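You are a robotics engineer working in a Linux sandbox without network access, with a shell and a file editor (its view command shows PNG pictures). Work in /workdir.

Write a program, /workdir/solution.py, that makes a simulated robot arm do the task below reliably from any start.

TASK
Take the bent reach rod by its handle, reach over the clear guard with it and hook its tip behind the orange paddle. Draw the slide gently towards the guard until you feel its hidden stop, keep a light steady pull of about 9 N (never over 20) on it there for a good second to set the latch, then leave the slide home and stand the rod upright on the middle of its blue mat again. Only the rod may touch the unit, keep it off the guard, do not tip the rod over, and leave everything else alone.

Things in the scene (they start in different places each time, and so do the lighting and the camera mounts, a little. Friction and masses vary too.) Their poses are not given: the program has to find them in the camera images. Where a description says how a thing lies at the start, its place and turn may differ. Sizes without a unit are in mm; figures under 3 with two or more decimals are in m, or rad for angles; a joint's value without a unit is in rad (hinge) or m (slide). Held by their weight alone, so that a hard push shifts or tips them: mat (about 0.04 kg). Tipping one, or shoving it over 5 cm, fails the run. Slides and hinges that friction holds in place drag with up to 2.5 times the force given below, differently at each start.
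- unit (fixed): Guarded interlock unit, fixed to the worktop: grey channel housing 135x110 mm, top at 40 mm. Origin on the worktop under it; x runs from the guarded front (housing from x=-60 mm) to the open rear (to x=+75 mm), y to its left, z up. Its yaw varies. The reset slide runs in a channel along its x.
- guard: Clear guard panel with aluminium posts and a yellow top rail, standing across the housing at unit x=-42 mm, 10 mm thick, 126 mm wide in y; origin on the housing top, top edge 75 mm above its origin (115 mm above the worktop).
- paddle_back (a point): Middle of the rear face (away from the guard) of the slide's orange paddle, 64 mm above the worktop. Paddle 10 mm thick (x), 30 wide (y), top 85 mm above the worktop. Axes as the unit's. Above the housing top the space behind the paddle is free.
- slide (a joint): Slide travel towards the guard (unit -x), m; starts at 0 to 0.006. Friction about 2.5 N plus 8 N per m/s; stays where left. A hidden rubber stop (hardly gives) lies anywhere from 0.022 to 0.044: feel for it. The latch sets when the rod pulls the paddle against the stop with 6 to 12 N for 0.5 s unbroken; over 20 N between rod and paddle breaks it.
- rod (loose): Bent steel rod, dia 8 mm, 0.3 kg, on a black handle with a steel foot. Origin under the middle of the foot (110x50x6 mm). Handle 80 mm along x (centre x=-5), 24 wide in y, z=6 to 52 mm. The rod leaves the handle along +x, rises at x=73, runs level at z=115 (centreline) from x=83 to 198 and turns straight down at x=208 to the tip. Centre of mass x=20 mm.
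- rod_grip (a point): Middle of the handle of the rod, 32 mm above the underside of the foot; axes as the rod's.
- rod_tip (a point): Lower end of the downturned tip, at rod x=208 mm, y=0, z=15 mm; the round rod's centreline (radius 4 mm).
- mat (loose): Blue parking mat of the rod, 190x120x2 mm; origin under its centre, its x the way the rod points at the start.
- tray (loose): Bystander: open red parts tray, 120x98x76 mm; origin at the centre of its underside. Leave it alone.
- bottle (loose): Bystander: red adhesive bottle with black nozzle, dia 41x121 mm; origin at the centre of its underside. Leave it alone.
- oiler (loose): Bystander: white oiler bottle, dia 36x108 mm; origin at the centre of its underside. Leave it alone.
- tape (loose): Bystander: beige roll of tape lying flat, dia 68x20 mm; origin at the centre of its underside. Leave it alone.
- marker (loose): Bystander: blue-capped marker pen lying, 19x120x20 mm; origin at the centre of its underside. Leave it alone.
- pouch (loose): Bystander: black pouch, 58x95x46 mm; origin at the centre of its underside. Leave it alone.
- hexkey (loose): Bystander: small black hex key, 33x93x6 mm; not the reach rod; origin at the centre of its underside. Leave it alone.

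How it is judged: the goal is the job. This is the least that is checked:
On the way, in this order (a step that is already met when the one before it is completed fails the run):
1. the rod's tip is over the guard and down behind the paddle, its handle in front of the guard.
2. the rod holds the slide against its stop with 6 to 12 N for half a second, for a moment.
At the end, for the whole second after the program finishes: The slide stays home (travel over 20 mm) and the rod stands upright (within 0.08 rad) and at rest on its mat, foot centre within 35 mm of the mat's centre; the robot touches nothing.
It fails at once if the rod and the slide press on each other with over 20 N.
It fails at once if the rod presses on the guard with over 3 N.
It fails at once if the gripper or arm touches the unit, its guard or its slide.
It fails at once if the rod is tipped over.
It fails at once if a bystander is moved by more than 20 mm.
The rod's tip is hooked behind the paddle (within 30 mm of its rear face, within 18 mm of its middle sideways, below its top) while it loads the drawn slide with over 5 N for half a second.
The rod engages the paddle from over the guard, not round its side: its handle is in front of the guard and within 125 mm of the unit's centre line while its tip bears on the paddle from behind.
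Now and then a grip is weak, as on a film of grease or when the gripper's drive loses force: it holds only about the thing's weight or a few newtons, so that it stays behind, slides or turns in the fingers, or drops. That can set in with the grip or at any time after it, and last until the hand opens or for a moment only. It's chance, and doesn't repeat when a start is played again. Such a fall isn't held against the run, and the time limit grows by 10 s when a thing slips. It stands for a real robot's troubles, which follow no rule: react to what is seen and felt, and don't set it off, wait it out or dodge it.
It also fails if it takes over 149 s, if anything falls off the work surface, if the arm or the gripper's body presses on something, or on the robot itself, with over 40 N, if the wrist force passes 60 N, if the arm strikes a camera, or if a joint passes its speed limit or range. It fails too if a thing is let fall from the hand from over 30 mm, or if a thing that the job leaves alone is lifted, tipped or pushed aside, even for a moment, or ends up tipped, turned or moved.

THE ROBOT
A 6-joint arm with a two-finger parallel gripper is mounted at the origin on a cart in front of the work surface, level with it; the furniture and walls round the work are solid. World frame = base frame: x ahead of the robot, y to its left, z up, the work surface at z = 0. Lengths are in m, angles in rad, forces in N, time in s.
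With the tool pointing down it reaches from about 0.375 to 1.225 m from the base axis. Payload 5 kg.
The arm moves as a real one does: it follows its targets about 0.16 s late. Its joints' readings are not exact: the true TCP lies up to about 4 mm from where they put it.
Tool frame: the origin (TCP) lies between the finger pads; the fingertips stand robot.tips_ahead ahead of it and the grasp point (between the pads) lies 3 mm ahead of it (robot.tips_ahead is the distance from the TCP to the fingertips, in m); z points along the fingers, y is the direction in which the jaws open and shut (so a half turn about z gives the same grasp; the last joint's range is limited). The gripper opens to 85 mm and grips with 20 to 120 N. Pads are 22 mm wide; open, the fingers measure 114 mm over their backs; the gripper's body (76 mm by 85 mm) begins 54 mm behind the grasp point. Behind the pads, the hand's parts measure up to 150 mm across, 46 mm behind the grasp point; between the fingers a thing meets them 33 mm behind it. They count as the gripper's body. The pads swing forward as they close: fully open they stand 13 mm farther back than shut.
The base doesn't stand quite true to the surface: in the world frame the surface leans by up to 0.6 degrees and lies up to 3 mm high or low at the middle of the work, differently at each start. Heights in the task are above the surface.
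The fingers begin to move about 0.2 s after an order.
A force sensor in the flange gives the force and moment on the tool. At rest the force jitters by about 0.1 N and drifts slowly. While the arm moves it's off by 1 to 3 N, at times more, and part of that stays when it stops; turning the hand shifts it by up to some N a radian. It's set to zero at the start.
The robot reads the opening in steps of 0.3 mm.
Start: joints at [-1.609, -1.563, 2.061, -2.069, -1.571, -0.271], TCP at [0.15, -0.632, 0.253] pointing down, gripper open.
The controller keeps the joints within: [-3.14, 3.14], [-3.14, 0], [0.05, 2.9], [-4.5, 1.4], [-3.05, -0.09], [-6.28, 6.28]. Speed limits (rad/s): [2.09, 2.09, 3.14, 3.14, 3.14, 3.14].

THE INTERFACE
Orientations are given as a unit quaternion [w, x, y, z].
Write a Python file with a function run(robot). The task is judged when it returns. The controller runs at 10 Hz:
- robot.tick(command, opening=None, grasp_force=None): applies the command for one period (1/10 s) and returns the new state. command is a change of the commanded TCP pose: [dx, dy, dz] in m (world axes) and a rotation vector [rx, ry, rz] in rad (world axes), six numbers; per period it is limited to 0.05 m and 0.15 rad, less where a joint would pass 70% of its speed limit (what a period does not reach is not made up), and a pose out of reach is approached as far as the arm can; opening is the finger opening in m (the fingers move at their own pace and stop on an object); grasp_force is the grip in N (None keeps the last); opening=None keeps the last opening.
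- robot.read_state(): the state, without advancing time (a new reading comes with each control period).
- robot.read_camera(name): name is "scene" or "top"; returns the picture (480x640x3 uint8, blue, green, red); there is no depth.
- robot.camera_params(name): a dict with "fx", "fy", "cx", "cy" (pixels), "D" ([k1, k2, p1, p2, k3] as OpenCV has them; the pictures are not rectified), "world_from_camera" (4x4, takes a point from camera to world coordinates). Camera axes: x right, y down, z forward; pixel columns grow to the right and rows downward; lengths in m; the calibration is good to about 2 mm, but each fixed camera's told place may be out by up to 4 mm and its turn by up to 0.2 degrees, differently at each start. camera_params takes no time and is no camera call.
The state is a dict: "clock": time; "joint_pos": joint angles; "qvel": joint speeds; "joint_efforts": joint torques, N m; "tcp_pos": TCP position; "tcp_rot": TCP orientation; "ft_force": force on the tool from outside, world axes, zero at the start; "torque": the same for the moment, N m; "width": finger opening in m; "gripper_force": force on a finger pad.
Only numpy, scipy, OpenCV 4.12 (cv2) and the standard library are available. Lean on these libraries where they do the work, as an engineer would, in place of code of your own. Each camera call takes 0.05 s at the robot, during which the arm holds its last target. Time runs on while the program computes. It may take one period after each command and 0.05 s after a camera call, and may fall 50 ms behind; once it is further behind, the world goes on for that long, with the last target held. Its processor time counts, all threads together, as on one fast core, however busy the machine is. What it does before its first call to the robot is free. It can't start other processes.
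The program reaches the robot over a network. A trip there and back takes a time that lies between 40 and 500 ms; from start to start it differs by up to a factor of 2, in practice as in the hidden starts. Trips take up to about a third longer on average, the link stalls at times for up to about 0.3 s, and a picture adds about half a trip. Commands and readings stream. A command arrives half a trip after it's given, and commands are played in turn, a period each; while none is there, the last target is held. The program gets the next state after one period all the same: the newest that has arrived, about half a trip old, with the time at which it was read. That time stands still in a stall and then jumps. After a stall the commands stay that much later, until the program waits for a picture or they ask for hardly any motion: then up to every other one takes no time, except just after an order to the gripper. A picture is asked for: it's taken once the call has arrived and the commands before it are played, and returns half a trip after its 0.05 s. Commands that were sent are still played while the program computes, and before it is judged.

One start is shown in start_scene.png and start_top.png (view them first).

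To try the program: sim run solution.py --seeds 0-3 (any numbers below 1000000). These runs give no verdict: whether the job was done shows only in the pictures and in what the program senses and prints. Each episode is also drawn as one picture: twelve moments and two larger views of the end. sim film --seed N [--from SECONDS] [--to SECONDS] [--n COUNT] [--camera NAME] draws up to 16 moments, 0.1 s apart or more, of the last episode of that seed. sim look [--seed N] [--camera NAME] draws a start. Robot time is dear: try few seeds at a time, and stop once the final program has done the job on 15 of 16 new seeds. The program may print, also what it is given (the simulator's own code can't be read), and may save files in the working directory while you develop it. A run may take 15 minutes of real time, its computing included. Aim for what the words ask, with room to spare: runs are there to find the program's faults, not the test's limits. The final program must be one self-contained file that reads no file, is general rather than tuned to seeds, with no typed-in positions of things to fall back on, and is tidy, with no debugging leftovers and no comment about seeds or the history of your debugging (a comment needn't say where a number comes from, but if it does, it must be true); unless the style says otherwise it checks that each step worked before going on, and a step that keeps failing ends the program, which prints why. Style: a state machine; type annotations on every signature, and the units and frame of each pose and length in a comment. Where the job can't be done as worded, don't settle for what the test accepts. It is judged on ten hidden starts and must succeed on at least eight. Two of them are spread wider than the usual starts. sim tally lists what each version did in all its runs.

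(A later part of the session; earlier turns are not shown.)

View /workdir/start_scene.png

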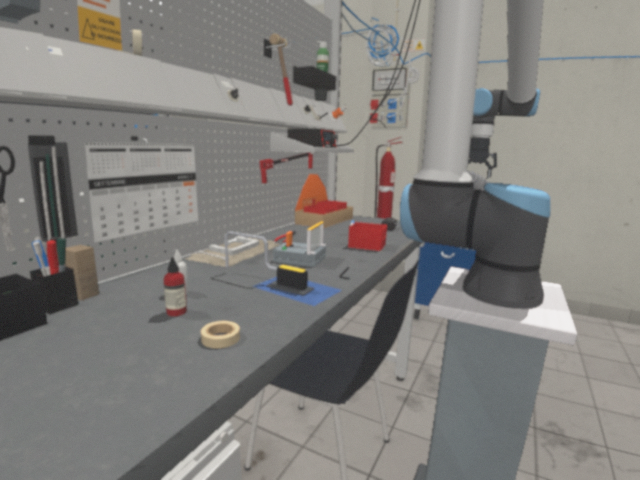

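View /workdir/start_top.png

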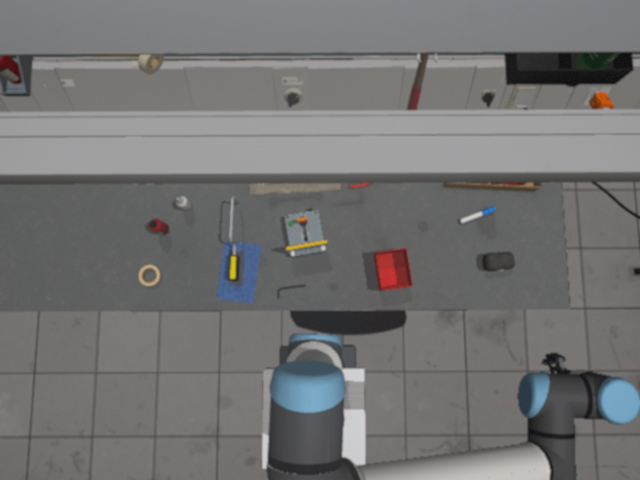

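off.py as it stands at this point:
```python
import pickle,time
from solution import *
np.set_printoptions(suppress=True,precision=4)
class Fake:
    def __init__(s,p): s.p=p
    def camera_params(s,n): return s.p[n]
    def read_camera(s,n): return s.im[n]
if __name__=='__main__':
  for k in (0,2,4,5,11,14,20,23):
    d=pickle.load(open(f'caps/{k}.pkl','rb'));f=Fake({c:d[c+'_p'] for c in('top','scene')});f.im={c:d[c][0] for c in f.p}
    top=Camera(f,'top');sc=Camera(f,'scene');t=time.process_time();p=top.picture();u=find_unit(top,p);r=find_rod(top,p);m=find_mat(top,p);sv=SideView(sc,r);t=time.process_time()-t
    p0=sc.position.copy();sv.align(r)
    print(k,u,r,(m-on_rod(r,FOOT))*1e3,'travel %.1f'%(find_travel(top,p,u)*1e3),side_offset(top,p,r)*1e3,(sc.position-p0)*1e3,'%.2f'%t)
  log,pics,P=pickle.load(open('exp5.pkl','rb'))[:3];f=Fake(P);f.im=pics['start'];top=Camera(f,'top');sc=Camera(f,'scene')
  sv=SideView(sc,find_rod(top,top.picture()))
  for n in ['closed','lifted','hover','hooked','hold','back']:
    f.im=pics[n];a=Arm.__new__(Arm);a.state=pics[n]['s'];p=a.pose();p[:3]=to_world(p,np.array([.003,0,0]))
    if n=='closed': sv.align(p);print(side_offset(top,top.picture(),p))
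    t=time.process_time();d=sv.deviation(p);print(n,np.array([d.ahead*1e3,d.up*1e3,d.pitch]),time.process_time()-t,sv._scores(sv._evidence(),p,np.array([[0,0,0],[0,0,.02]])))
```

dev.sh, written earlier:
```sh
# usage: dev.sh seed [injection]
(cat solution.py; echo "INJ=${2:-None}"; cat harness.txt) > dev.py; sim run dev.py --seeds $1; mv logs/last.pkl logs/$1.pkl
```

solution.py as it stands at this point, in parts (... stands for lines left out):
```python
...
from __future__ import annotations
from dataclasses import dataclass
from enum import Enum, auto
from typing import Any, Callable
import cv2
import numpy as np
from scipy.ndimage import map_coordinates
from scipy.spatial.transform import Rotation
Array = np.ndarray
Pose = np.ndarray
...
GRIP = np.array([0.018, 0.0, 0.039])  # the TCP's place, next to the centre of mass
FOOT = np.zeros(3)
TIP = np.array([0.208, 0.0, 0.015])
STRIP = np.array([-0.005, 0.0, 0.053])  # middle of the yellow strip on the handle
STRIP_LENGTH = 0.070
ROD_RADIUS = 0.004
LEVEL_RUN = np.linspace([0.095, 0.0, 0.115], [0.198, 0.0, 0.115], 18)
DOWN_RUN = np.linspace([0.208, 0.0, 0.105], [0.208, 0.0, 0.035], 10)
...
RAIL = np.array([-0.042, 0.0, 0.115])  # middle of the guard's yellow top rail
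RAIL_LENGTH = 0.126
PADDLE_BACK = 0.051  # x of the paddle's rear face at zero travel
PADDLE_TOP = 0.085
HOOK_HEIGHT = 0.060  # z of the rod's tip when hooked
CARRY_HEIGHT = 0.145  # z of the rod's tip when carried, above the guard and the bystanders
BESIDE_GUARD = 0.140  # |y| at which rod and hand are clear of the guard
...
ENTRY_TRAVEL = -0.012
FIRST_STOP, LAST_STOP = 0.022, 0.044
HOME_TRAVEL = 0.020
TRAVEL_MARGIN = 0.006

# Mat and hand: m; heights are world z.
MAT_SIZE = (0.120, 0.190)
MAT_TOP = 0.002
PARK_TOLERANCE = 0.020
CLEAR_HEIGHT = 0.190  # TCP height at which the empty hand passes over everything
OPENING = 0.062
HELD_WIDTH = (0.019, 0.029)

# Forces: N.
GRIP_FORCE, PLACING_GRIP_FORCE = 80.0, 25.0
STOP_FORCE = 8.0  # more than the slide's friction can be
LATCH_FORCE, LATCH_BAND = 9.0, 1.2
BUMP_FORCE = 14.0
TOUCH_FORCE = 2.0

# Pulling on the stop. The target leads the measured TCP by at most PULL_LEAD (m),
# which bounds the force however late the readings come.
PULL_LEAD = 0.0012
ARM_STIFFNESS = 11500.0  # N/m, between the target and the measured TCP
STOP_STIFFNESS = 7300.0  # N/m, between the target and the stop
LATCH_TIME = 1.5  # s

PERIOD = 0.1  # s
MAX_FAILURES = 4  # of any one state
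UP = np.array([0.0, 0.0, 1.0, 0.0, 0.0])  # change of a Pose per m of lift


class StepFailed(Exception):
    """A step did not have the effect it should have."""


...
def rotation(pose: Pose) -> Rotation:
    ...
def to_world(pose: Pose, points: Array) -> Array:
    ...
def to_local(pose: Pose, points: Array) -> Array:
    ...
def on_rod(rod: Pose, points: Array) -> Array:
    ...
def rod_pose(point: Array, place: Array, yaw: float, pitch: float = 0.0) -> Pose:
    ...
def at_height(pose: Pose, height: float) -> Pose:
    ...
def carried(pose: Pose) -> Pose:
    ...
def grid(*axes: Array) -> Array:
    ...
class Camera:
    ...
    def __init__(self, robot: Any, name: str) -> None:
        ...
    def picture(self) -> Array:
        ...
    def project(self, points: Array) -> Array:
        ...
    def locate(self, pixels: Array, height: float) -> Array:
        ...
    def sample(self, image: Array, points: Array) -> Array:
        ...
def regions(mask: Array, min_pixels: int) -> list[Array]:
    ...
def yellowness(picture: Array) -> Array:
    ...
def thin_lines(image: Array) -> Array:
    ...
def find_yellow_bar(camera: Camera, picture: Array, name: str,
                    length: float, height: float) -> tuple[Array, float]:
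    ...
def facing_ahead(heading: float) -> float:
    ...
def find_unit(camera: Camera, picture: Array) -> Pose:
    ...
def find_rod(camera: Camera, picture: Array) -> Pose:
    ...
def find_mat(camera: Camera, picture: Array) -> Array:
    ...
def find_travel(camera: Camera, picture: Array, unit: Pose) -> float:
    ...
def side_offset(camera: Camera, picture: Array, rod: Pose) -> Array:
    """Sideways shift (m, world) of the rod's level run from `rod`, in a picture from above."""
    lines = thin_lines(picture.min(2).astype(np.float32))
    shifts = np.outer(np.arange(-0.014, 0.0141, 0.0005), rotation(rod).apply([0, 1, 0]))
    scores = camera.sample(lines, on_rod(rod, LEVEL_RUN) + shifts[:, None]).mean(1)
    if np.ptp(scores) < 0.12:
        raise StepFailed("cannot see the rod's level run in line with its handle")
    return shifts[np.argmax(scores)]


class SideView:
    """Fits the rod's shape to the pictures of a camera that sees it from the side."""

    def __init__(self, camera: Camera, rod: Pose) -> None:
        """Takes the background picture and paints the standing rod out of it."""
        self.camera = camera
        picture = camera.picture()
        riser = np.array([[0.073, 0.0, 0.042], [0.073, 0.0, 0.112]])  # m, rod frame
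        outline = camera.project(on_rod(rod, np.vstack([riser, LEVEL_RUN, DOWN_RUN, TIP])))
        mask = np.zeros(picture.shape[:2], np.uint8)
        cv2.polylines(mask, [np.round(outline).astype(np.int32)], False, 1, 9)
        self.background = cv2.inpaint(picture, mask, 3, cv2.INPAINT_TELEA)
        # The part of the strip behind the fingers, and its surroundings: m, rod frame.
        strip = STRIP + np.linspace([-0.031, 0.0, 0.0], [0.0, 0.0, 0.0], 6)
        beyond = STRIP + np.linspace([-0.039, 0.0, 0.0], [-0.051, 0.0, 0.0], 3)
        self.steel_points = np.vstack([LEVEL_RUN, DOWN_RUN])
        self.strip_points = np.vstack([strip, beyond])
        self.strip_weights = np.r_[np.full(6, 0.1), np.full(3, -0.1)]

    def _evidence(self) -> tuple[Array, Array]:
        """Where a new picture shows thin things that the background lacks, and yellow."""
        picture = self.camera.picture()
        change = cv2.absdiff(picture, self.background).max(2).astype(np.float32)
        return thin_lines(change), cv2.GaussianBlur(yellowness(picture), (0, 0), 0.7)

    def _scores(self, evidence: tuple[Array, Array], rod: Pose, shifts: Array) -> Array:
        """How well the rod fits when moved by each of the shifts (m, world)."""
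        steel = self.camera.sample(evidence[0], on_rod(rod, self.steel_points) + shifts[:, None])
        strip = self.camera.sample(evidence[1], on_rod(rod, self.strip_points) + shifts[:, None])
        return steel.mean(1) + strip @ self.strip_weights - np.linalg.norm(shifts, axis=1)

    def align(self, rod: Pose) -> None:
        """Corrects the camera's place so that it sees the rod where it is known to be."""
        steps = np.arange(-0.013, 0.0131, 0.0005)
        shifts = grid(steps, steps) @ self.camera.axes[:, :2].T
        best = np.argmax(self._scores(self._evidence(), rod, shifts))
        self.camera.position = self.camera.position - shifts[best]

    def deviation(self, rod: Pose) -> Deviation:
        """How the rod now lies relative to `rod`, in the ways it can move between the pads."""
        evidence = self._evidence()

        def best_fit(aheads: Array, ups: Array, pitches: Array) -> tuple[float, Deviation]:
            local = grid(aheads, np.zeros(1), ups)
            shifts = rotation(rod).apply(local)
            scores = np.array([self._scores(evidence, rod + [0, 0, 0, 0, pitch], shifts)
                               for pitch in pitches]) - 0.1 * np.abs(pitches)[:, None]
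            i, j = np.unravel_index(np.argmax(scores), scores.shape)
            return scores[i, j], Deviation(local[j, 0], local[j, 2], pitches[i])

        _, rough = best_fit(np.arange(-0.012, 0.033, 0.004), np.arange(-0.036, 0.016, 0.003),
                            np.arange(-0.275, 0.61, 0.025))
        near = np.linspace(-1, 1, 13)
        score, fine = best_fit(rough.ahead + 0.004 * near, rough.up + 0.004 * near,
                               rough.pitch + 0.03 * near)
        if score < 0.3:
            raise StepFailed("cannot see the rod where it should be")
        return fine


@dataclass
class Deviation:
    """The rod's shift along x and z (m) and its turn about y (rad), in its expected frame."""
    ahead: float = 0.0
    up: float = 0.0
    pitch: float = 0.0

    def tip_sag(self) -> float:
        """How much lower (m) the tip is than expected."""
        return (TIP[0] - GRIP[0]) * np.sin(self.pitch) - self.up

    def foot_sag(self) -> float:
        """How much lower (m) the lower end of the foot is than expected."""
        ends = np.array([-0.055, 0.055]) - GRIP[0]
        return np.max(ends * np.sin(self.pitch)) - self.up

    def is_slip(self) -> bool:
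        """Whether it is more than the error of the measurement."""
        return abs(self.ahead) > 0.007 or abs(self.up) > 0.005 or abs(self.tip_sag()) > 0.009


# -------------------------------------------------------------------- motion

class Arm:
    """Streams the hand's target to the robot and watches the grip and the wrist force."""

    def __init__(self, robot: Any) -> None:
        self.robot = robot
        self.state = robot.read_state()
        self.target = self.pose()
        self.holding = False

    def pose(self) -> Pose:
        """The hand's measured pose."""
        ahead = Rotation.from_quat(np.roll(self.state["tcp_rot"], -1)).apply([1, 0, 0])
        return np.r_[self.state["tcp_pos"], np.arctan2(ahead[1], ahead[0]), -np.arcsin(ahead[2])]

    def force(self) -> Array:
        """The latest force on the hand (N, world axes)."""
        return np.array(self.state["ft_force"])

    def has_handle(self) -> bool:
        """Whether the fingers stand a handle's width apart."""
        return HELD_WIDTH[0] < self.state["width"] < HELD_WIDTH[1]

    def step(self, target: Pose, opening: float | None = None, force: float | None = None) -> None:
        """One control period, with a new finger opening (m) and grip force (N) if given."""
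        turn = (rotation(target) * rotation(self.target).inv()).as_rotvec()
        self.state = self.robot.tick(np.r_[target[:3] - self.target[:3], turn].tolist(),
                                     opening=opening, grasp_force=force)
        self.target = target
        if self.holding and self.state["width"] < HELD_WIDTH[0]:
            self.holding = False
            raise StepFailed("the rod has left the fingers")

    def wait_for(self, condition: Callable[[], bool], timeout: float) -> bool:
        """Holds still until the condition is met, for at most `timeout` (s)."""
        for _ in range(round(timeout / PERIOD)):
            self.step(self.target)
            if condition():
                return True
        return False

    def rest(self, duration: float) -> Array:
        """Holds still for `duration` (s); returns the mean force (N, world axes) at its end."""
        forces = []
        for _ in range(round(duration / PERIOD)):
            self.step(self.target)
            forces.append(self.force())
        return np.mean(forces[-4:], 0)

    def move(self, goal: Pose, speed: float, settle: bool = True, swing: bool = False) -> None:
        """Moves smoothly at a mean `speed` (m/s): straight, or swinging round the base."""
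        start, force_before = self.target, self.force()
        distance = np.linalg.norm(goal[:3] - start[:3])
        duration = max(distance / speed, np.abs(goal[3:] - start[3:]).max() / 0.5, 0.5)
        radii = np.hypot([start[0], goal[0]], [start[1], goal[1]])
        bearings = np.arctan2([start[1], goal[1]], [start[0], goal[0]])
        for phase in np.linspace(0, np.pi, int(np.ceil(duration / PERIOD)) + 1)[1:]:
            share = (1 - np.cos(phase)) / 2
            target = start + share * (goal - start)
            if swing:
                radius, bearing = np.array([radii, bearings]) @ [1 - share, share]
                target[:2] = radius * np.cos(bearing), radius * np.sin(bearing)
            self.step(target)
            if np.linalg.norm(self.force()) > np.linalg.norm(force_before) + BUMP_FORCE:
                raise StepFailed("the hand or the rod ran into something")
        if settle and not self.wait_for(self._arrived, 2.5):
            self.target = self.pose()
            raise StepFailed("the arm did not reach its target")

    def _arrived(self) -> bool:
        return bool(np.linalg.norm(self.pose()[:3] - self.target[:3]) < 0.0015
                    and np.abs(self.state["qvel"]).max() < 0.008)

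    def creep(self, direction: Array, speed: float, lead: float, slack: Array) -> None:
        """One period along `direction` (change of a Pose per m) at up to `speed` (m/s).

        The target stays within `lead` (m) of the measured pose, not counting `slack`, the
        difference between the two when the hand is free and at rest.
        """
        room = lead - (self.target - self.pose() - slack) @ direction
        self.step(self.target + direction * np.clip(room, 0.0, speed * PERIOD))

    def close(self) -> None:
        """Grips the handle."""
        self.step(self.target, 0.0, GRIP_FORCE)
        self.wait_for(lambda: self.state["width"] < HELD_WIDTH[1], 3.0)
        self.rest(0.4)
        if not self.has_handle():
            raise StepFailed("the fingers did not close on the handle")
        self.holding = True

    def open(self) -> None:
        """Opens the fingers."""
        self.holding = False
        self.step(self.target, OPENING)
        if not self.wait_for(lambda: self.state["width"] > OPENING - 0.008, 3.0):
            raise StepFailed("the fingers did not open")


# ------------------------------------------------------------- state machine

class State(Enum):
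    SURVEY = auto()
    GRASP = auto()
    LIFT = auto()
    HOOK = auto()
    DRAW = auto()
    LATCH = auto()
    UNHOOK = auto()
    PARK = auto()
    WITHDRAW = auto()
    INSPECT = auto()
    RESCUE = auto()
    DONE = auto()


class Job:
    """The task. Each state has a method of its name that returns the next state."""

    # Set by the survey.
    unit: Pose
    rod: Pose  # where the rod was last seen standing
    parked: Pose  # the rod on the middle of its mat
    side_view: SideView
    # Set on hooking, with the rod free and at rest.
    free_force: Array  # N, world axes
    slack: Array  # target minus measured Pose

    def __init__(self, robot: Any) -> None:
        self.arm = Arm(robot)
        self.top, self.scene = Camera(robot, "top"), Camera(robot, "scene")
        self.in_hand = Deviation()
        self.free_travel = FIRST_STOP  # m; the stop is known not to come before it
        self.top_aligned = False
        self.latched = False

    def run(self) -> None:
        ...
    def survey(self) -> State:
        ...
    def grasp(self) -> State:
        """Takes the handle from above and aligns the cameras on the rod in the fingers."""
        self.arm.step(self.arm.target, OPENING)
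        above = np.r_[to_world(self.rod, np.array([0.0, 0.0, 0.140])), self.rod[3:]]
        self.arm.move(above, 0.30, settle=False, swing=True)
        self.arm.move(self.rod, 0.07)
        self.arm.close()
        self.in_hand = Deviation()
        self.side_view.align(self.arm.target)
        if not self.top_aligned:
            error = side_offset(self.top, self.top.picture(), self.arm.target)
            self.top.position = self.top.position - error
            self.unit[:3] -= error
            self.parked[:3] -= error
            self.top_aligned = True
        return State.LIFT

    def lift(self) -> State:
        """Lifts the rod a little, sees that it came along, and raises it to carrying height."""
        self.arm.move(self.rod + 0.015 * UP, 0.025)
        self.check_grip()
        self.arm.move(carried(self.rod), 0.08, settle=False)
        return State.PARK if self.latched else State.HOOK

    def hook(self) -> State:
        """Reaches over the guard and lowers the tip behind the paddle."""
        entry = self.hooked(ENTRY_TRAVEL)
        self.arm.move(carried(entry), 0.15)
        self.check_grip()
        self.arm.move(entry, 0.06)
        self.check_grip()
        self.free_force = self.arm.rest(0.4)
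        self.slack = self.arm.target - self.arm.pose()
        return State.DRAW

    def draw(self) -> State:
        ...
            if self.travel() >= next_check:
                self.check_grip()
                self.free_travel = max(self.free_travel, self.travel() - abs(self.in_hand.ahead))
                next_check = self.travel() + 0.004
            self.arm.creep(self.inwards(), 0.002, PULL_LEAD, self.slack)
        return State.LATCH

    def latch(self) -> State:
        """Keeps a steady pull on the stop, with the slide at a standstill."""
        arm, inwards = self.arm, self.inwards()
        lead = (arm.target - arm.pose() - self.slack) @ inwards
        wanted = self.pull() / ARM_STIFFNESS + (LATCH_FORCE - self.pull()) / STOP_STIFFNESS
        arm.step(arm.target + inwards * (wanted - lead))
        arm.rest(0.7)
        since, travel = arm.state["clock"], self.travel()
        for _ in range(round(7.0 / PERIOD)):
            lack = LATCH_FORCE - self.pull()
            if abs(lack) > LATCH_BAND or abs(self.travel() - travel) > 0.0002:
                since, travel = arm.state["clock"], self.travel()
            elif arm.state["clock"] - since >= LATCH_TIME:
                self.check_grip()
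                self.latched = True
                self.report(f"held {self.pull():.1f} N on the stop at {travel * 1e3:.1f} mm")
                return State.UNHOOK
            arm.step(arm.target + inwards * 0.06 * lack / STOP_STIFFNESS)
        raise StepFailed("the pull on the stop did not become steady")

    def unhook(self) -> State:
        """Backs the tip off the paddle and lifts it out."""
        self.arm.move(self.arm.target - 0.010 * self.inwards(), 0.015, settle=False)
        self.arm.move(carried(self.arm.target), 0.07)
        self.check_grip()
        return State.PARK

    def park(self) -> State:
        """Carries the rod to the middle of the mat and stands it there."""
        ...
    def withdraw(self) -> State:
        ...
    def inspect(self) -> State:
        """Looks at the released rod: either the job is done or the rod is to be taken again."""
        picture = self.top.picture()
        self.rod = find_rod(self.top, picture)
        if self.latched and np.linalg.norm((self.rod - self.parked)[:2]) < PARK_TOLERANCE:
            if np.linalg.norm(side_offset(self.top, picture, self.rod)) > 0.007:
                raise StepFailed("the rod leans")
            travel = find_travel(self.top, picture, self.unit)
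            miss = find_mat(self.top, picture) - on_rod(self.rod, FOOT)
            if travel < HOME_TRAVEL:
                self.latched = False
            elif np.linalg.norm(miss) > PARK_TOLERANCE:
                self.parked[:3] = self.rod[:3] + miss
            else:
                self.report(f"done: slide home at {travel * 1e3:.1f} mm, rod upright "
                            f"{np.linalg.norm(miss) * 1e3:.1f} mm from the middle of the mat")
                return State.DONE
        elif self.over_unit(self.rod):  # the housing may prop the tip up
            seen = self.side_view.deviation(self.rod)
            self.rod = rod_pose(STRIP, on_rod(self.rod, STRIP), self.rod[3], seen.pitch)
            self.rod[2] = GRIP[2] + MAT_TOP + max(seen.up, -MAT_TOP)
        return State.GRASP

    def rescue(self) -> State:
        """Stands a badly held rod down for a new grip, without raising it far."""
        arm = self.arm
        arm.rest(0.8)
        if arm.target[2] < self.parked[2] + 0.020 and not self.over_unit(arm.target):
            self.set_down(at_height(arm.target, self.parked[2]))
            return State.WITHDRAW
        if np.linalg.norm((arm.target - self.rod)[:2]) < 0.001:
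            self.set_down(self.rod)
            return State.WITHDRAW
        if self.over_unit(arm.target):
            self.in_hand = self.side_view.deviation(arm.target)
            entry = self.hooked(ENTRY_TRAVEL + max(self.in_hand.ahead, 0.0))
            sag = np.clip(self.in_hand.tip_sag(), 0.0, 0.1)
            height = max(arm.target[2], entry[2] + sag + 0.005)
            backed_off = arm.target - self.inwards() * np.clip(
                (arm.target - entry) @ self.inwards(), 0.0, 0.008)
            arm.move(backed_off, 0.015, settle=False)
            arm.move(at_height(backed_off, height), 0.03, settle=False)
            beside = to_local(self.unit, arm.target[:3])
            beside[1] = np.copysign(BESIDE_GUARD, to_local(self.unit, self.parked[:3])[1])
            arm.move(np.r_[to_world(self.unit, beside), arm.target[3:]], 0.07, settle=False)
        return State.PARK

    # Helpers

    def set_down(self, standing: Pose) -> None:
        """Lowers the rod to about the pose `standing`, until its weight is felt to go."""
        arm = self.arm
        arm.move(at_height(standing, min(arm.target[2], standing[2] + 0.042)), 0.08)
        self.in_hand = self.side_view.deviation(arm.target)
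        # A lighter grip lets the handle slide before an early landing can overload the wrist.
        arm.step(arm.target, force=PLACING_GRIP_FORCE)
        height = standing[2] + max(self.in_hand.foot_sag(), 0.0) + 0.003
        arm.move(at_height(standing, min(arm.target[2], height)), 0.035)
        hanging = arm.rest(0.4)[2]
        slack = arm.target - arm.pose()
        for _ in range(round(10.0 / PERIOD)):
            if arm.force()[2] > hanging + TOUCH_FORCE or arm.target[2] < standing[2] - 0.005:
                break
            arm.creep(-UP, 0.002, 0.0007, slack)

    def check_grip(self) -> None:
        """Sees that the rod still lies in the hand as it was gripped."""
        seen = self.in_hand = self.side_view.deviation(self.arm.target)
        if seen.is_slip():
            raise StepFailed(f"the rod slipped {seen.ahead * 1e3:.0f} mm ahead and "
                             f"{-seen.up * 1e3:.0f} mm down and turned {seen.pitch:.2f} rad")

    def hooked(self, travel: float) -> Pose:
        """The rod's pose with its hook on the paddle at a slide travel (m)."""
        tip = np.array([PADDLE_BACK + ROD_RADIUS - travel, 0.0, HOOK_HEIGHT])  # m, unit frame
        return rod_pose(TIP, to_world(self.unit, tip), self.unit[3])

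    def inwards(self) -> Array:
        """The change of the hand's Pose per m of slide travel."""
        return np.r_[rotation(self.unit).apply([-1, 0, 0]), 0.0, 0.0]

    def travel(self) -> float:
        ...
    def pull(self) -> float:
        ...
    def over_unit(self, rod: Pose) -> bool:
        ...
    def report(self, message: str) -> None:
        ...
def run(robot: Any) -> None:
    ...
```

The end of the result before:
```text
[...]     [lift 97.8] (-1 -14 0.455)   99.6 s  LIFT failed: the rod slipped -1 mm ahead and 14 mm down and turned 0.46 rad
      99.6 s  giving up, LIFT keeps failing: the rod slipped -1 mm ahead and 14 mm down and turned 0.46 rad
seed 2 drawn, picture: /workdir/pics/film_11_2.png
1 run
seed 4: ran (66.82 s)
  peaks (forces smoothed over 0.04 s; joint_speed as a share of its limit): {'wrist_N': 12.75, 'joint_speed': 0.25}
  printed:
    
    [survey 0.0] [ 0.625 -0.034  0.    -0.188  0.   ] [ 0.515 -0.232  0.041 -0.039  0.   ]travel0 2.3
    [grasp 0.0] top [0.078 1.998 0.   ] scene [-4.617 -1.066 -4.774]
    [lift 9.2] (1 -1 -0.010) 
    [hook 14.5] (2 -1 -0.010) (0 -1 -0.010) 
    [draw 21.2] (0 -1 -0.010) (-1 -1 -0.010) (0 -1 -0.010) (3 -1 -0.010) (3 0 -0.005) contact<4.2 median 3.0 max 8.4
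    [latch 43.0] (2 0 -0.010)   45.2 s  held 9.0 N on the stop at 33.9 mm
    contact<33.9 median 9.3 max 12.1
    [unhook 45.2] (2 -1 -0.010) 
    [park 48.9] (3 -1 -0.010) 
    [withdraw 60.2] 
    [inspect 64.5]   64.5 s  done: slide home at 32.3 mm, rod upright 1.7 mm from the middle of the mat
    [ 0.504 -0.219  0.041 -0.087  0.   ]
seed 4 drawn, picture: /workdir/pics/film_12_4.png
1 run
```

```bash
cd /workdir; cat > ld.py <<'E'
import pickle,numpy as np,cv2
np.set_printoptions(suppress=True,linewidth=200,precision=3)
def load(k):
    f=open(f'logs/{k}.pkl','rb');log=[];pics=[]
    while True:
        try: r=pickle.load(f)
        except Exception: break
        if r[0]=='par': P=r[1]
        elif r[0]=='log': log+=r[1]
        else: pics.append(r[1:])
    return P,log,pics
def show(log,a,b,n=1):
    for s in [s for s in log if a<=s['clock']<=b][::n]: print(s['tag'],'%.2f'%s['clock'],(s['cmd'][:3]*1e3).round(1),((s['tcp_pos']-s['cmd'][:3])*1e3).round(1),s['ft_force'].round(1),s['torque'].round(2),round(s['width']*1e3,1),round(s['gripper_force']),np.abs(s['qvel']).max().round(3))
E
python3 - <<'E'
from ld import *
from off import *
P,log,pics=load(2);show(log,0,9.5,3);show(log,21,32,4)
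f=Fake(P);top=Camera(f,'top');sc=Camera(f,'scene');f.im={p[0]:p[4] for p in pics[:2]};sv=SideView(sc,find_rod(top,top.picture()))
o=[]
for p in [p for p in pics if p[0]=='scene'][:3]:
    f.im['scene']=p[4];e=sv._evidence();c=sc.project(on_rod(p[3] if p[1]!='survey' else pics[4][3],np.array([.08,0,.06]))).astype(int)
    r=[cv2.resize(x[c[1]-50:c[1]+50,c[0]-50:c[0]+50],None,fx=5,fy=5,interpolation=cv2.INTER_CUBIC) for x in (sc.picture(),(np.dstack([e[0],e[0],e[1]])*255).astype('u1'))];o.append(np.vstack(r))
cv2.imwrite('z.png',np.hstack(o))
E
```

View /workdir/z.png

```text
grasp 1.55 [ 150.  -632.5  253.3] [ 0. -0.  0.] [0.1 0.  0.1] [-0.01  0.    0.  ] 85.5 0 0.001
grasp 1.82 [ 160.4 -629.   252.6] [-10.5  -3.5   0.7] [-0.1  0.   0.1] [ 0.01 -0.    0.  ] 85.5 0 0.002
grasp 2.15 [ 213.2 -608.3  249.1] [-57.  -22.2   3.9] [-1.3 -0.8 -0.4] [-0.04  0.11  0.01] 62.6 0 0.111
grasp 2.46 [ 300.4 -561.2  242.7] [-100.4  -52.8    7.2] [-1.5 -1.2 -0.7] [-0.04  0.05  0.  ] 62.1 0 0.306
grasp 2.75 [ 402.8 -478.7  234.2] [-129.   -98.8   10.5] [-0.9  0.6 -1.9] [-0.09  0.06 -0.  ] 62.1 0 0.54
grasp 3.03 [ 496.2 -359.7  224.2] [-128.3 -151.3   13.1] [ 0.8 -1.   1.3] [-0.08 -0.   -0.  ] 62.1 0 0.697
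grasp 3.36 [ 559.2 -215.8  213.6] [ -86.  -179.2   13.4] [ 0.1 -1.5  1.1] [-0.06 -0.07  0.  ] 62.1 0 0.784
grasp 3.64 [582.3 -68.4 203.3] [ -43.  -202.1   14.3] [ 0.1 -2.8  1.5] [-0.03 -0.09  0.01] 62.1 0 0.798
grasp 3.96 [571.5  60.4 194.2] [   3.4 -178.2   12.7] [2.  0.9 0.2] [ 0.03 -0.09 -0.  ] 62.1 0 0.794
grasp 4.26 [543.7 155.9 187.1] [  28.3 -139.1   10.3] [2.9 1.5 0.2] [ 0.16 -0.03  0.  ] 62.1 0 0.66
grasp 4.55 [517.7 212.9 182.6] [ 30.8 -95.7   7.5] [ 0.1  1.6 -0.7] [ 0.08 -0.01 -0.  ] 62.1 0 0.531
grasp 4.83 [507.5 231.6 181. ] [ 15.1 -49.5   4. ] [ 0.6  2.  -0.5] [ 0.07  0.02 -0.  ] 62.1 0 0.339
grasp 5.14 [507.5 231.6 173.4] [ -2.9 -14.9   8.8] [-0.5  0.2 -0.1] [0.07 0.04 0.  ] 62.1 0 0.088
grasp 5.46 [507.5 231.6 152.1] [ -5.  -11.   25.2] [-0.2  0.3  0.3] [-0.  0. -0.] 62.1 0 0.085
grasp 5.74 [507.5 231.6 122. ] [ -5.  -10.9  39.2] [ 0.8 -0.1  0.8] [-0.01 -0.   -0.  ] 62.1 0 0.182
grasp 6.06 [507.5 231.6  89.4] [ -5.  -10.9  42.6] [-0.6  0.3  1.5] [-0.01  0.   -0.01] 62.1 0 0.257
grasp 6.33 [507.5 231.6  61.5] [ -5.  -10.9  41.7] [0.2 0.8 0. ] [-0.01  0.    0.01] 62.1 0 0.273
grasp 6.64 [507.5 231.6  44.4] [ -5.  -10.9  27. ] [-0.8  0.1 -0.6] [-0.01 -0.   -0.01] 62.1 0 0.228
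grasp 6.96 [507.5 231.6  41. ] [ -5.1 -11.    8.4] [0.4 0.8 0.2] [-0.   -0.01 -0.01] 62.1 0 0.125
grasp 7.26 [507.5 231.6  41. ] [ -5.1 -11.    1.2] [-0.2  0.4  0.3] [-0.01  0.   -0.01] 62.1 0 0.014
grasp 7.55 [507.5 231.6  41. ] [ -5.1 -11.    0.8] [-0.1  0.7  0.4] [-0.01 -0.   -0.01] 62.1 0 0.001
grasp 7.85 [507.5 231.6  41. ] [ -5.1 -10.9   0.8] [-0.2  0.7  0.3] [-0.01 -0.01 -0.01] 62.1 0 0.001
grasp 8.15 [507.5 231.6  41. ] [ -5.1 -11.    0.8] [0.  0.8 0.3] [-0.01 -0.   -0.01] 62.1 0 0.0
grasp 8.46 [507.5 231.6  41. ] [ -5.1 -10.9   0.8] [-0.2  0.8  0.3] [-0.01 -0.   -0.  ] 62.1 0 0.001
grasp 8.76 [507.5 231.6  41. ] [ -5.1 -10.9   0.8] [-0.2  0.7  0.3] [-0.01  0.   -0.01] 62.1 0 0.001
grasp 9.05 [507.5 231.6  41. ] [ -5.1 -10.9   0.8] [-0.   0.6  0.3] [-0.01 -0.   -0.01] 62.1 0 0.002
withdraw 9.35 [502.4 220.6  41.8] [ 0. -0.  0.] [-0.1  0.8  0.2] [-0.01  0.   -0.01] 62.1 0 0.001
lift 21.01 [507.5 231.5  56. ] [ -0.2  -0.  -10.4] [ 0.7  1.1 -2.8] [ 0.02  0.01 -0.  ] 23.1 78 0.078
lift 21.41 [507.5 231.5  56. ] [-0.2 -0.  -0.5] [ 0.2  0.4 -3.4] [ 0.02  0.01 -0.01] 23.1 78 0.014
rescue 22.35 [507.5 231.5  56. ] [-0.2 -0.  -0.2] [ 0.2  0.5 -3.4] [ 0.03  0.01 -0.01] 23.1 78 0.001
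rescue 22.76 [507.5 231.5  56. ] [-0.2 -0.  -0.2] [ 0.2  0.5 -3.3] [ 0.02  0.   -0.  ] 23.1 78 0.0
rescue 23.15 [507.5 231.5  56. ] [-0.2 -0.  -0.2] [ 0.2  0.5 -3.3] [ 0.01  0.01 -0.  ] 23.1 78 0.001
rescue 24.11 [507.5 231.5  56. ] [-0.2 -0.  -0.2] [ 0.2  0.7 -3.1] [ 0.02  0.   -0.01] 23.1 78 0.0
rescue 24.50 [507.5 231.5  56. ] [-0.2 -0.  -0.2] [ 0.2  0.4 -3.3] [ 0.02  0.01 -0.  ] 23.1 78 0.001
rescue 24.91 [507.5 231.5  56. ] [-0.2 -0.  -0.2] [ 0.1  0.7 -3.3] [ 0.02  0.01 -0.  ] 23.1 78 0.001
rescue 25.31 [507.5 231.5  55.8] [-0.2 -0.   0. ] [ 0.3  0.5 -3.4] [ 0.02  0.01 -0.  ] 23.1 78 0.001
rescue 25.71 [507.5 231.5  55.3] [-0.2 -0.   0.3] [ 0.1  0.4 -3.1] [ 0.02  0.   -0.  ] 23.1 78 0.004
rescue 26.11 [507.5 231.5  54.7] [-0.2 -0.   0.4] [ 0.2  0.4 -3.2] [ 0.02  0.   -0.  ] 23.1 78 0.002
rescue 26.49 [507.5 231.5  54.4] [-0.2 -0.   0.2] [-0.   0.3 -3.2] [0.02 0.01 0.  ] 23.1 78 0.004
rescue 26.90 [507.5 231.5  53.9] [-0.2 -0.   0.3] [ 0.   0.1 -3.1] [ 0.02  0.01 -0.  ] 23.1 78 0.003
rescue 27.30 [507.5 231.5  53.4] [-0.2 -0.   0.3] [ 0.1  0.2 -3. ] [0.02 0.01 0.  ] 23.1 78 0.002
rescue 27.70 [507.5 231.5  53. ] [-0.2 -0.   0.3] [-0.   0.  -2.9] [0.01 0.01 0.  ] 23.1 78 0.004
rescue 28.09 [507.5 231.5  52.5] [-0.2 -0.   0.3] [ 0.   0.4 -3. ] [ 0.02  0.01 -0.  ] 23.1 78 0.003
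rescue 28.48 [507.5 231.5  52.1] [-0.2 -0.   0.3] [ 0.1  0.5 -2.8] [ 0.02  0.01 -0.  ] 23.1 78 0.003
rescue 28.90 [507.5 231.5  51.7] [-0.2 -0.   0.3] [ 0.1  0.3 -2.7] [0.02 0.01 0.  ] 23.1 78 0.002
rescue 29.29 [507.5 231.5  51.2] [-0.2 -0.   0.3] [ 0.1  0.2 -2.7] [ 0.01  0.01 -0.  ] 23.1 78 0.003
rescue 29.71 [507.5 231.5  50.7] [-0.2 -0.   0.3] [-0.   0.3 -2.6] [0.01 0.01 0.  ] 23.1 78 0.002
rescue 30.11 [507.5 231.5  50.3] [-0.2 -0.   0.3] [-0.   0.1 -2.8] [ 0.01  0.02 -0.  ] 23.1 78 0.004
rescue 30.50 [507.5 231.5  49.8] [-0.2 -0.   0.3] [ 0.1  0.2 -2.7] [0.02 0.01 0.  ] 23.1 78 0.003
rescue 30.89 [507.5 231.5  49.3] [-0.2 -0.   0.3] [-0.1  0.3 -2.8] [ 0.02  0.01 -0.  ] 23.1 78 0.002
rescue 31.30 [507.5 231.5  48.9] [-0.2 -0.   0.3] [ 0.1  0.  -2.7] [ 0.01  0.01 -0.  ] 23.1 78 0.002
rescue 31.69 [507.5 231.5  48.5] [-0.2 -0.   0.3] [ 0.   0.4 -2.8] [ 0.01  0.01 -0.  ] 23.1 78 0.002
```

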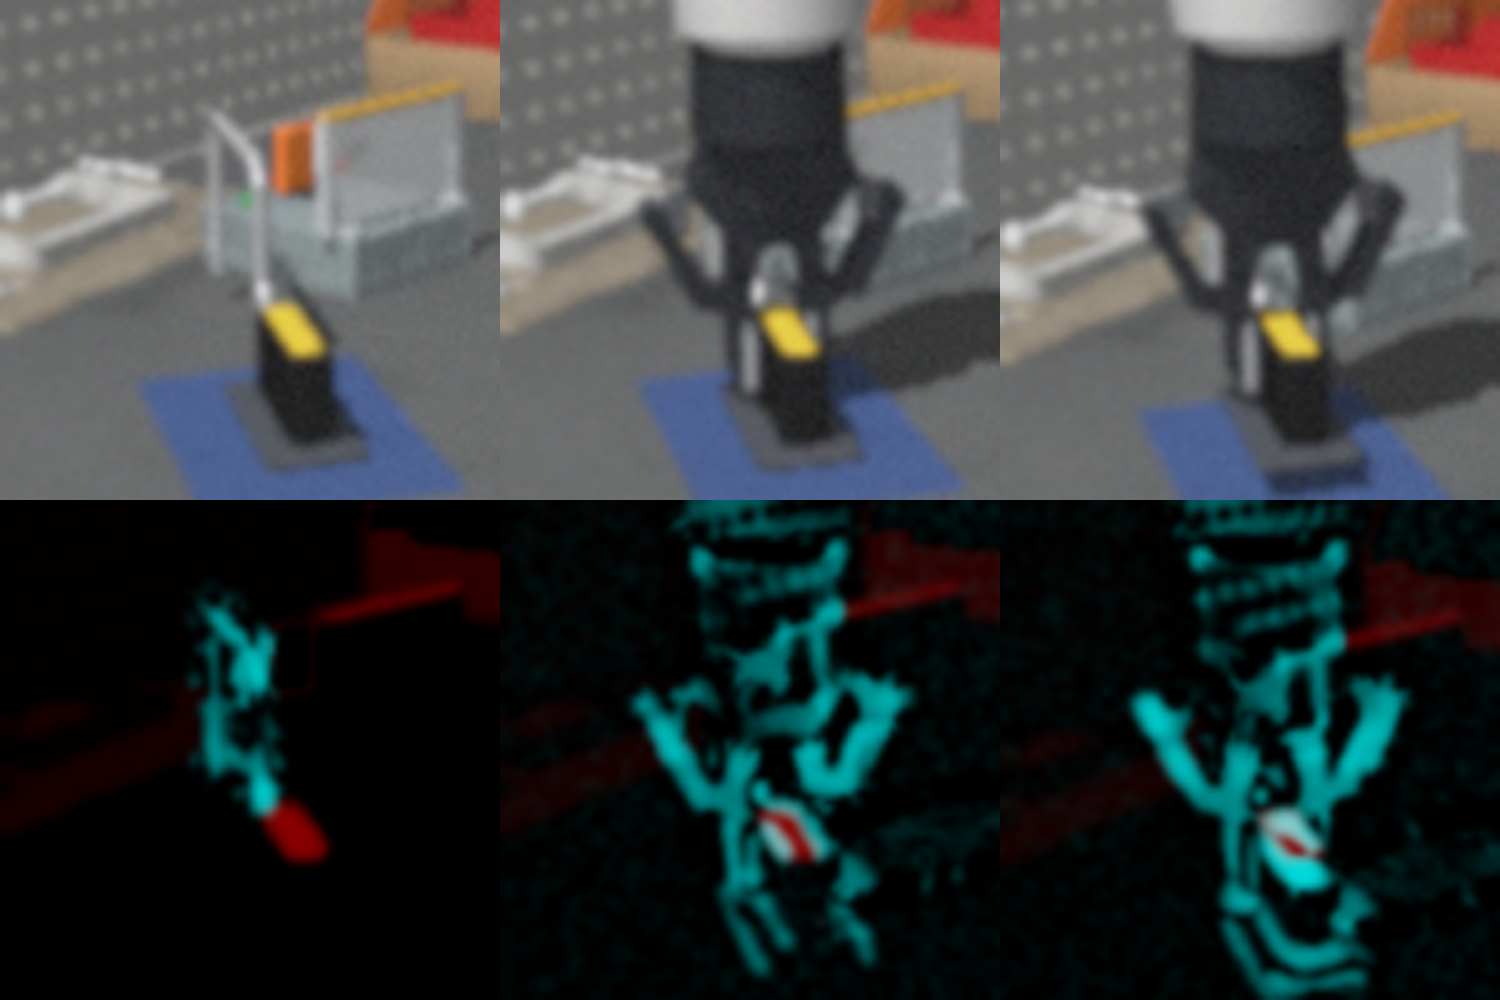

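```bash
cd /workdir; python3 - <<'E'
s=open('solution.py').read()
def rep(a,b):
    global s
    assert s.count(a)==1,a
    s=s.replace(a,b)
def between(a,b,new):
    global s
    i=s.index(a);j=s.index(b,i);s=s[:i]+new+s[j:]
between('class SideView:','# -------------------------------------------------------------------- motion','''@dataclass
class Deviation:
    """The rod's shift along x and z (m) and its turn about y (rad), in its expected frame."""
    ahead: float
    up: float
    pitch: float

    def tip_sag(self) -> float:
        """How much lower (m) the tip is than expected."""
        return (TIP[0] - GRIP[0]) * np.sin(self.pitch) - self.up


class SideView:
    """Fits the rod's shape to the pictures of a camera that sees it from the side."""

    def __init__(self, camera: Camera, rod: Pose) -> None:
        """Takes the background picture and paints the standing rod out of it."""
        self.camera = camera
        # All points in m, rod frame. Only the strip's part behind the fingers is used.
        self.steel = np.vstack([LEVEL_RUN, DOWN_RUN])
        along = np.linspace(-0.031, 0.0, 4)
        inside = grid(along, np.array([-0.005, 0.005]), np.zeros(1))
        around = np.vstack([grid(along, np.array([-0.016, 0.016]), np.zeros(1)),
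                            grid(np.array([-0.041]), np.array([-0.005, 0.005]), np.zeros(1))])
        self.strip = STRIP + np.vstack([inside, around])
        self.strip_weights = np.r_[np.full(8, 0.12), np.full(8, -0.04), np.full(2, -0.12)]
        sides = np.array([-1.0, 1.0])
        self.hand = GRIP + np.vstack([grid(0.012 * sides, 0.030 * sides, np.array([-0.022])),
                                      grid(0.020 * sides, 0.075 * sides, np.array([0.070])),
                                      grid(0.035 * sides, 0.035 * sides, np.array([0.05, 0.2]))])
        riser = np.array([[0.073, 0.0, 0.042], [0.073, 0.0, 0.112]])
        outline = camera.project(on_rod(rod, np.vstack([riser, self.steel, TIP])))
        picture = camera.picture()
        mask = np.zeros(picture.shape[:2], np.uint8)
        cv2.polylines(mask, [np.round(outline).astype(np.int32)], False, 1, 9)
        self.background = cv2.inpaint(picture, mask, 3, cv2.INPAINT_TELEA)

    def _evidence(self, hand: Pose) -> tuple[Array, Array, Array]:
        """From a new picture: thin things that the background lacks, yellow, and the hand."""
        picture = self.camera.picture()
        lines = thin_lines(cv2.absdiff(picture, self.background).max(2).astype(np.float32))
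        hidden = np.zeros_like(lines)
        corners = np.round(self.camera.project(on_rod(hand, self.hand))).astype(np.int32)
        cv2.fillConvexPoly(hidden, cv2.convexHull(corners), 1.0)
        lines[hidden > 0] = 0.1  # speaks neither for nor against the rod being there
        return lines, cv2.GaussianBlur(yellowness(picture), (0, 0), 0.7), hidden

    def _scores(self, lines: Array, yellow: Array, rod: Pose, shifts: Array) -> Array:
        """How well the rod fits when moved by each of the shifts (m, world)."""
        steel = self.camera.sample(lines, on_rod(rod, self.steel) + shifts[:, None])
        strip = self.camera.sample(yellow, on_rod(rod, self.strip) + shifts[:, None])
        return steel.mean(1) + strip @ self.strip_weights - np.linalg.norm(shifts, axis=1)

    def align(self, hand: Pose) -> None:
        """Corrects the camera's place so that it sees the freshly gripped rod in the hand."""
        lines, yellow, _ = self._evidence(hand)
        steps = np.arange(-0.015, 0.0151, 0.0005)
        shifts = grid(steps, steps) @ self.camera.axes[:, :2].T
        best = np.argmax(self._scores(lines, yellow, hand, shifts))
        self.camera.position = self.camera.position - shifts[best]

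    def deviation(self, rod: Pose, hand: Pose) -> Deviation:
        """How the rod now lies relative to `rod`, in the ways it can move between the pads."""
        lines, yellow, hidden = self._evidence(hand)

        def best_fit(aheads: Array, ups: Array, pitches: Array) -> tuple[float, Deviation]:
            local = grid(aheads, np.zeros(1), ups)
            shifts = rotation(rod).apply(local)
            scores = np.array([self._scores(lines, yellow, rod + [0, 0, 0, 0, pitch], shifts)
                               - 0.2 * abs(pitch) for pitch in pitches])
            i, j = np.unravel_index(np.argmax(scores), scores.shape)
            return scores[i, j], Deviation(local[j, 0], local[j, 2], pitches[i])

        if self.camera.sample(hidden, on_rod(rod, LEVEL_RUN)).mean() > 0.7:
            # Seen end-on from behind the hand, only the handle's height can be told.
            score, fit = best_fit(np.zeros(1), np.arange(-0.036, 0.025, 0.001), np.zeros(1))
        else:
            _, fit = best_fit(np.arange(-0.012, 0.033, 0.004), np.arange(-0.036, 0.016, 0.003),
                              np.arange(-0.275, 0.61, 0.025))
            near = np.linspace(-1, 1, 13)
            score, fit = best_fit(fit.ahead + 0.004 * near, fit.up + 0.004 * near,
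                                  fit.pitch + 0.03 * near)
        if score < 0.2:
            raise StepFailed("cannot see the rod where it should be")
        return fit


''')
between('        distance = np.linalg.norm(goal[:3]','        for phase in','''        radii = np.hypot([start[0], goal[0]], [start[1], goal[1]])
        bearings = np.arctan2([start[1], goal[1]], [start[0], goal[0]])
        distance = np.linalg.norm(goal[:3] - start[:3])
        if swing:
            distance = max(distance, radii.max() * np.ptp(bearings))
        duration = max(distance / speed, np.abs(goal[3:] - start[3:]).max() / TURN_SPEED, 0.5)
''')
rep('PERIOD = 0.1  # s\n','PERIOD = 0.1  # s\nTURN_SPEED = 0.5  # rad/s, mean\n')
rep('self.arm.move(above, 0.30, settle=False, swing=True)','self.arm.move(above, 0.28, swing=True)')
rep('        self.arm.close()\n        self.in_hand = Deviation()\n','        self.arm.close()\n')
rep('        self.in_hand = Deviation()\n','')
rep('    slack: Array  # target minus measured Pose\n','    slack: Array  # target minus measured Pose\n    unloaded: Deviation\n')
rep('''        self.check_grip()
        self.free_force''','''        self.unloaded = self.check_grip()
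        self.free_force''')
rep('''                self.check_grip()
                self.free_travel = max(self.free_travel, self.travel() - abs(self.in_hand.ahead))
''','''                slid = self.check_pulling_grip()
                self.free_travel = max(self.free_travel, self.travel() - abs(slid))
''')
between('    def latch(self)','    def unhook','''    def latch(self) -> State:
        """Zeroes the force just off the stop, then pulls on it steadily at a standstill."""
        arm, inwards = self.arm, self.inwards()
        lead = (arm.target - arm.pose() - self.slack) @ inwards
        squeeze = self.pull() * (1 / STOP_STIFFNESS - 1 / ARM_STIFFNESS)
        touching = arm.target - inwards * (lead + squeeze)
        arm.step(touching - inwards * 0.001)
        self.free_force = arm.rest(1.5)
        arm.move(touching + inwards * LATCH_FORCE / STOP_STIFFNESS, 0.003, settle=False)
        arm.rest(0.6)
        since, travel = arm.state["clock"], self.travel()
        for _ in range(round(7.0 / PERIOD)):
            lack = LATCH_FORCE - self.pull()
            if abs(lack) > LATCH_BAND or abs(self.travel() - travel) > 0.0002:
                since, travel = arm.state["clock"], self.travel()
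            elif arm.state["clock"] - since >= LATCH_TIME:
                self.check_pulling_grip()
                self.latched = True
                self.report(f"held {self.pull():.1f} N on the stop at {travel * 1e3:.1f} mm")
                return State.UNHOOK
            arm.step(arm.target + inwards * 0.06 * min(lack, 3.0) / STOP_STIFFNESS)
        raise StepFailed("the pull on the stop did not become steady")

''')
rep('seen = self.side_view.deviation(self.rod)','seen = self.side_view.deviation(self.rod, self.arm.target)')
between('    def rescue(self)','    def hooked(self','''    def rescue(self) -> State:
        """Takes a badly held rod to where it can stand, without raising it far."""
        arm = self.arm
        arm.rest(0.6)
        for place in (self.rod, self.parked):
            if np.linalg.norm((arm.target - place)[:2]) < 0.001:
                self.set_down(place)
                return State.WITHDRAW
        if self.over_unit(arm.target):
            arm.move(arm.target - 0.004 * self.inwards(), 0.015)
            sag = self.side_view.deviation(arm.target, arm.target).tip_sag()
            height = max(arm.target[2], self.hooked(0.0)[2] + max(sag, 0.0))
            arm.move(at_height(arm.target, height), 0.03, settle=False)
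            beside = to_local(self.unit, arm.target[:3])
            beside[1] = np.copysign(BESIDE_GUARD, to_local(self.unit, self.parked[:3])[1])
            arm.move(np.r_[to_world(self.unit, beside), arm.target[3:]], 0.07, settle=False)
        return State.PARK

    # Helpers

    def set_down(self, standing: Pose) -> None:
        """Lowers the rod to about the pose `standing`, until the ground is felt."""
        arm = self.arm
        arm.move(at_height(standing, min(arm.target[2], standing[2] + 0.042)), 0.08)
        seen = self.side_view.deviation(arm.target, arm.target)
        foot_sag = max(-seen.up, 0.0) + 0.05 * min(abs(seen.pitch), 0.15)
        # A lighter grip lets the handle slide before an early landing can overload the wrist.
        arm.step(arm.target, force=PLACING_GRIP_FORCE)
        arm.move(at_height(standing, min(arm.target[2], standing[2] + foot_sag + 0.002)), 0.035)
        hanging = arm.rest(0.4)[2]
        slack = arm.target - arm.pose()
        for _ in range(round(15.0 / PERIOD)):
            if arm.force()[2] > hanging + TOUCH_FORCE or arm.target[2] < standing[2] - 0.006:
                return
            arm.creep(-UP, 0.002, TOUCH_LEAD, slack)
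        raise StepFailed("the rod's foot did not meet the ground")

    def check_grip(self) -> Deviation:
        """Sees that the rod has neither sunk nor turned in the hand."""
        seen = self.side_view.deviation(self.arm.target, self.arm.target)
        if abs(seen.up) > SLIP_LIMIT or abs(seen.tip_sag()) > SAG_LIMIT:
            raise StepFailed(f"the rod slipped {-seen.up * 1e3:.0f} mm down in the fingers "
                             f"and turned {seen.pitch:.2f} rad")
        return seen

    def check_pulling_grip(self) -> float:
        """Also sees that the pull has not drawn the rod along the pads; returns how far (m)."""
        slid = self.check_grip().ahead - self.unloaded.ahead
        if slid > SLIP_LIMIT:
            raise StepFailed(f"the rod slipped {slid * 1e3:.0f} mm ahead in the fingers")
        return slid

''')
rep('TOUCH_FORCE = 2.0','TOUCH_FORCE = 4.0')
rep('HELD_WIDTH = (0.019, 0.029)\n','HELD_WIDTH = (0.019, 0.029)\nSLIP_LIMIT, SAG_LIMIT = 0.006, 0.010  # of the handle in the fingers, and of the tip\n')
between('# Pulling on the stop.','ARM_STIFFNESS','''# When feeling for the stop or the ground, the target leads the measured TCP by no more than
# this (m), which bounds the force however late the readings come.
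PULL_LEAD, TOUCH_LEAD = 0.0011, 0.0006
''')
open('solution.py','w').write(s)
E
cat > replay.py <<'E'
import sys
from ld import *
from off import *
for k in sys.argv[1:]:
    P,log,pics=load(k);f=Fake(P);top=Camera(f,'top');sc=Camera(f,'scene');f.im={p[0]:p[4] for p in pics[:2]};sv=SideView(sc,find_rod(top,top.picture()));p0=sc.position.copy();print('\n',k)
    for p in [p for p in pics if p[0]=='scene'][1:]:
        f.im['scene']=p[4]
        if p[1]=='grasp': sv.align(p[3]);print((sc.position-p0)*1e3,end=' ')
        elif p[1]!='inspect':
            d=sv.deviation(p[3],p[3]);l,y,h=sv._evidence(p[3]);r=p[3]+[0,0,0,0,d.pitch];sh=rotation(p[3]).apply([[d.ahead,0,d.up]])
            print('%s(%.0f %.0f %.3f|%.2f %.2f)'%(p[1],d.ahead*1e3,d.up*1e3,d.pitch,sv._scores(l,0*y,r,sh)[0],sv._scores(0*l,y,r,sh)[0]),end=' ')
E
python3 replay.py 2 4; echo; sh dev.sh 2; sh dev.sh 20; sh dev.sh 23
```

```text

 2
[ 1.4507 -1.629   8.2306] lift(0 0 0.000|0.10 0.40) rescue(0 0 0.000|0.10 0.40) [ 1.4507 -1.629   8.2306] lift(0 0 0.000|0.10 0.41) rescue(0 0 0.000|0.10 0.40) [ 1.0121 -1.8691  8.23  ] lift(0 0 0.000|0.10 0.40) rescue(0 0 0.000|0.10 0.40) [ 1.0121 -1.8691  8.23  ] lift(0 0 0.000|0.10 0.41) 
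 4
[-4.9893 -1.4148 -4.2843] lift(1 -1 -0.015|0.53 0.16) hook(3 -1 -0.010|0.32 0.18) hook(3 0 -0.010|0.41 0.20) draw(2 0 -0.005|0.46 0.21) draw(0 0 -0.010|0.48 0.20) draw(-1 0 -0.010|0.49 0.21) draw(4 0 -0.005|0.48 0.20) draw(5 0 -0.010|0.47 0.20) latch(5 0 -0.010|0.48 0.20) unhook(5 -1 -0.010|0.38 0.17) park(2 -1 -0.010|0.60 0.18) 
seed 2: stopped at 12.43 s: the program stopped with an error, or used up its computing time (12.43 s)
  peaks (forces smoothed over 0.04 s; joint_speed as a share of its limit): {'wrist_N': 6.89, 'joint_speed': 0.31}
  printed:
    Traceback (most recent call last):
      File "/workdir/dev.py", line 747, in run
        job.run();spy.flush()
        ~~~~~~~^^
      File "/workdir/dev.py", line 485, in run
        state = getattr(self, state.name.lower())()
      File "/workdir/dev.py", line 729, in g
        spy.tag=n;spy.t0=job.arm.state['clock'];print('\n[%s %.1f]'%(n,spy.t0),end=' ');i=len(spy.log);r=f()
                                                                                                         ~^^
      File "/workdir/dev.py", line 527, in lift
        self.check_grip()
        ~~~~~~~~~~~~~~~^^
      File "/workdir/dev.py", line 662, in check_grip
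        seen = self.side_view.deviation(self.arm.target, self.arm.target)
    TypeError: run.<locals>.dev() takes 2 positional arguments but 3 were given
    
    [survey 0.0] [ 0.625 -0.003  0.    -0.181  0.   ] [ 0.507  0.232  0.041 -0.757  0.   ]travel0 2.3
    [grasp 0.0] top [-3.09  -3.272  0.   ] scene [ 1.391 -1.519  7.746]
    [lift 10.0] 
seed 2 drawn, picture: /workdir/pics/film_13_2.png
1 run
seed 20: stopped at 14.84 s: the program stopped with an error, or used up its computing time (14.84 s)
  peaks (forces smoothed over 0.04 s; joint_speed as a share of its limit): {'wrist_N': 9.64, 'joint_speed': 0.31}
  printed:
    Traceback (most recent call last):
      File "/workdir/dev.py", line 747, in run
        job.run();spy.flush()
        ~~~~~~~^^
      File "/workdir/dev.py", line 485, in run
        state = getattr(self, state.name.lower())()
      File "/workdir/dev.py", line 729, in g
        spy.tag=n;spy.t0=job.arm.state['clock'];print('\n[%s %.1f]'%(n,spy.t0),end=' ');i=len(spy.log);r=f()
                                                                                                         ~^^
      File "/workdir/dev.py", line 527, in lift
        self.check_grip()
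        ~~~~~~~~~~~~~~~^^
      File "/workdir/dev.py", line 662, in check_grip
        seen = self.side_view.deviation(self.arm.target, self.arm.target)
    TypeError: run.<locals>.dev() takes 2 positional arguments but 3 were given
    
    [survey 0.0] [ 0.571 -0.091  0.     0.008  0.   ] [ 0.455  0.246  0.041 -0.29   0.   ]travel0 5.0
    [grasp 0.0] top [1.857 6.229 0.   ] scene [4.087 1.827 2.053]
    [lift 11.5] 
seed 20 drawn, picture: /workdir/pics/film_14_20.png
1 run
seed 23: stopped at 14.17 s: the program stopped with an error, or used up its computing time (14.17 s)
  peaks (forces smoothed over 0.04 s; joint_speed as a share of its limit): {'wrist_N': 7.15, 'joint_speed': 0.18}
  printed:
    Traceback (most recent call last):
      File "/workdir/dev.py", line 747, in run
        job.run();spy.flush()
        ~~~~~~~^^
      File "/workdir/dev.py", line 485, in run
        state = getattr(self, state.name.lower())()
      File "/workdir/dev.py", line 729, in g
        spy.tag=n;spy.t0=job.arm.state['clock'];print('\n[%s %.1f]'%(n,spy.t0),end=' ');i=len(spy.log);r=f()
                                                                                                         ~^^
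      File "/workdir/dev.py", line 527, in lift
        self.check_grip()
        ~~~~~~~~~~~~~~~^^
      File "/workdir/dev.py", line 662, in check_grip
        seen = self.side_view.deviation(self.arm.target, self.arm.target)
    TypeError: run.<locals>.dev() takes 2 positional arguments but 3 were given
    
    [survey 0.0] [ 0.635  0.062  0.    -0.174  0.   ] [ 0.485 -0.272  0.041  0.286  0.   ]travel0 5.0
    [grasp 0.0] top [-1.129  3.837  0.   ] scene [ 2.802  2.119 -1.977]
    [lift 10.8] 
seed 23 drawn, picture: /workdir/pics/film_15_23.png
1 run
```

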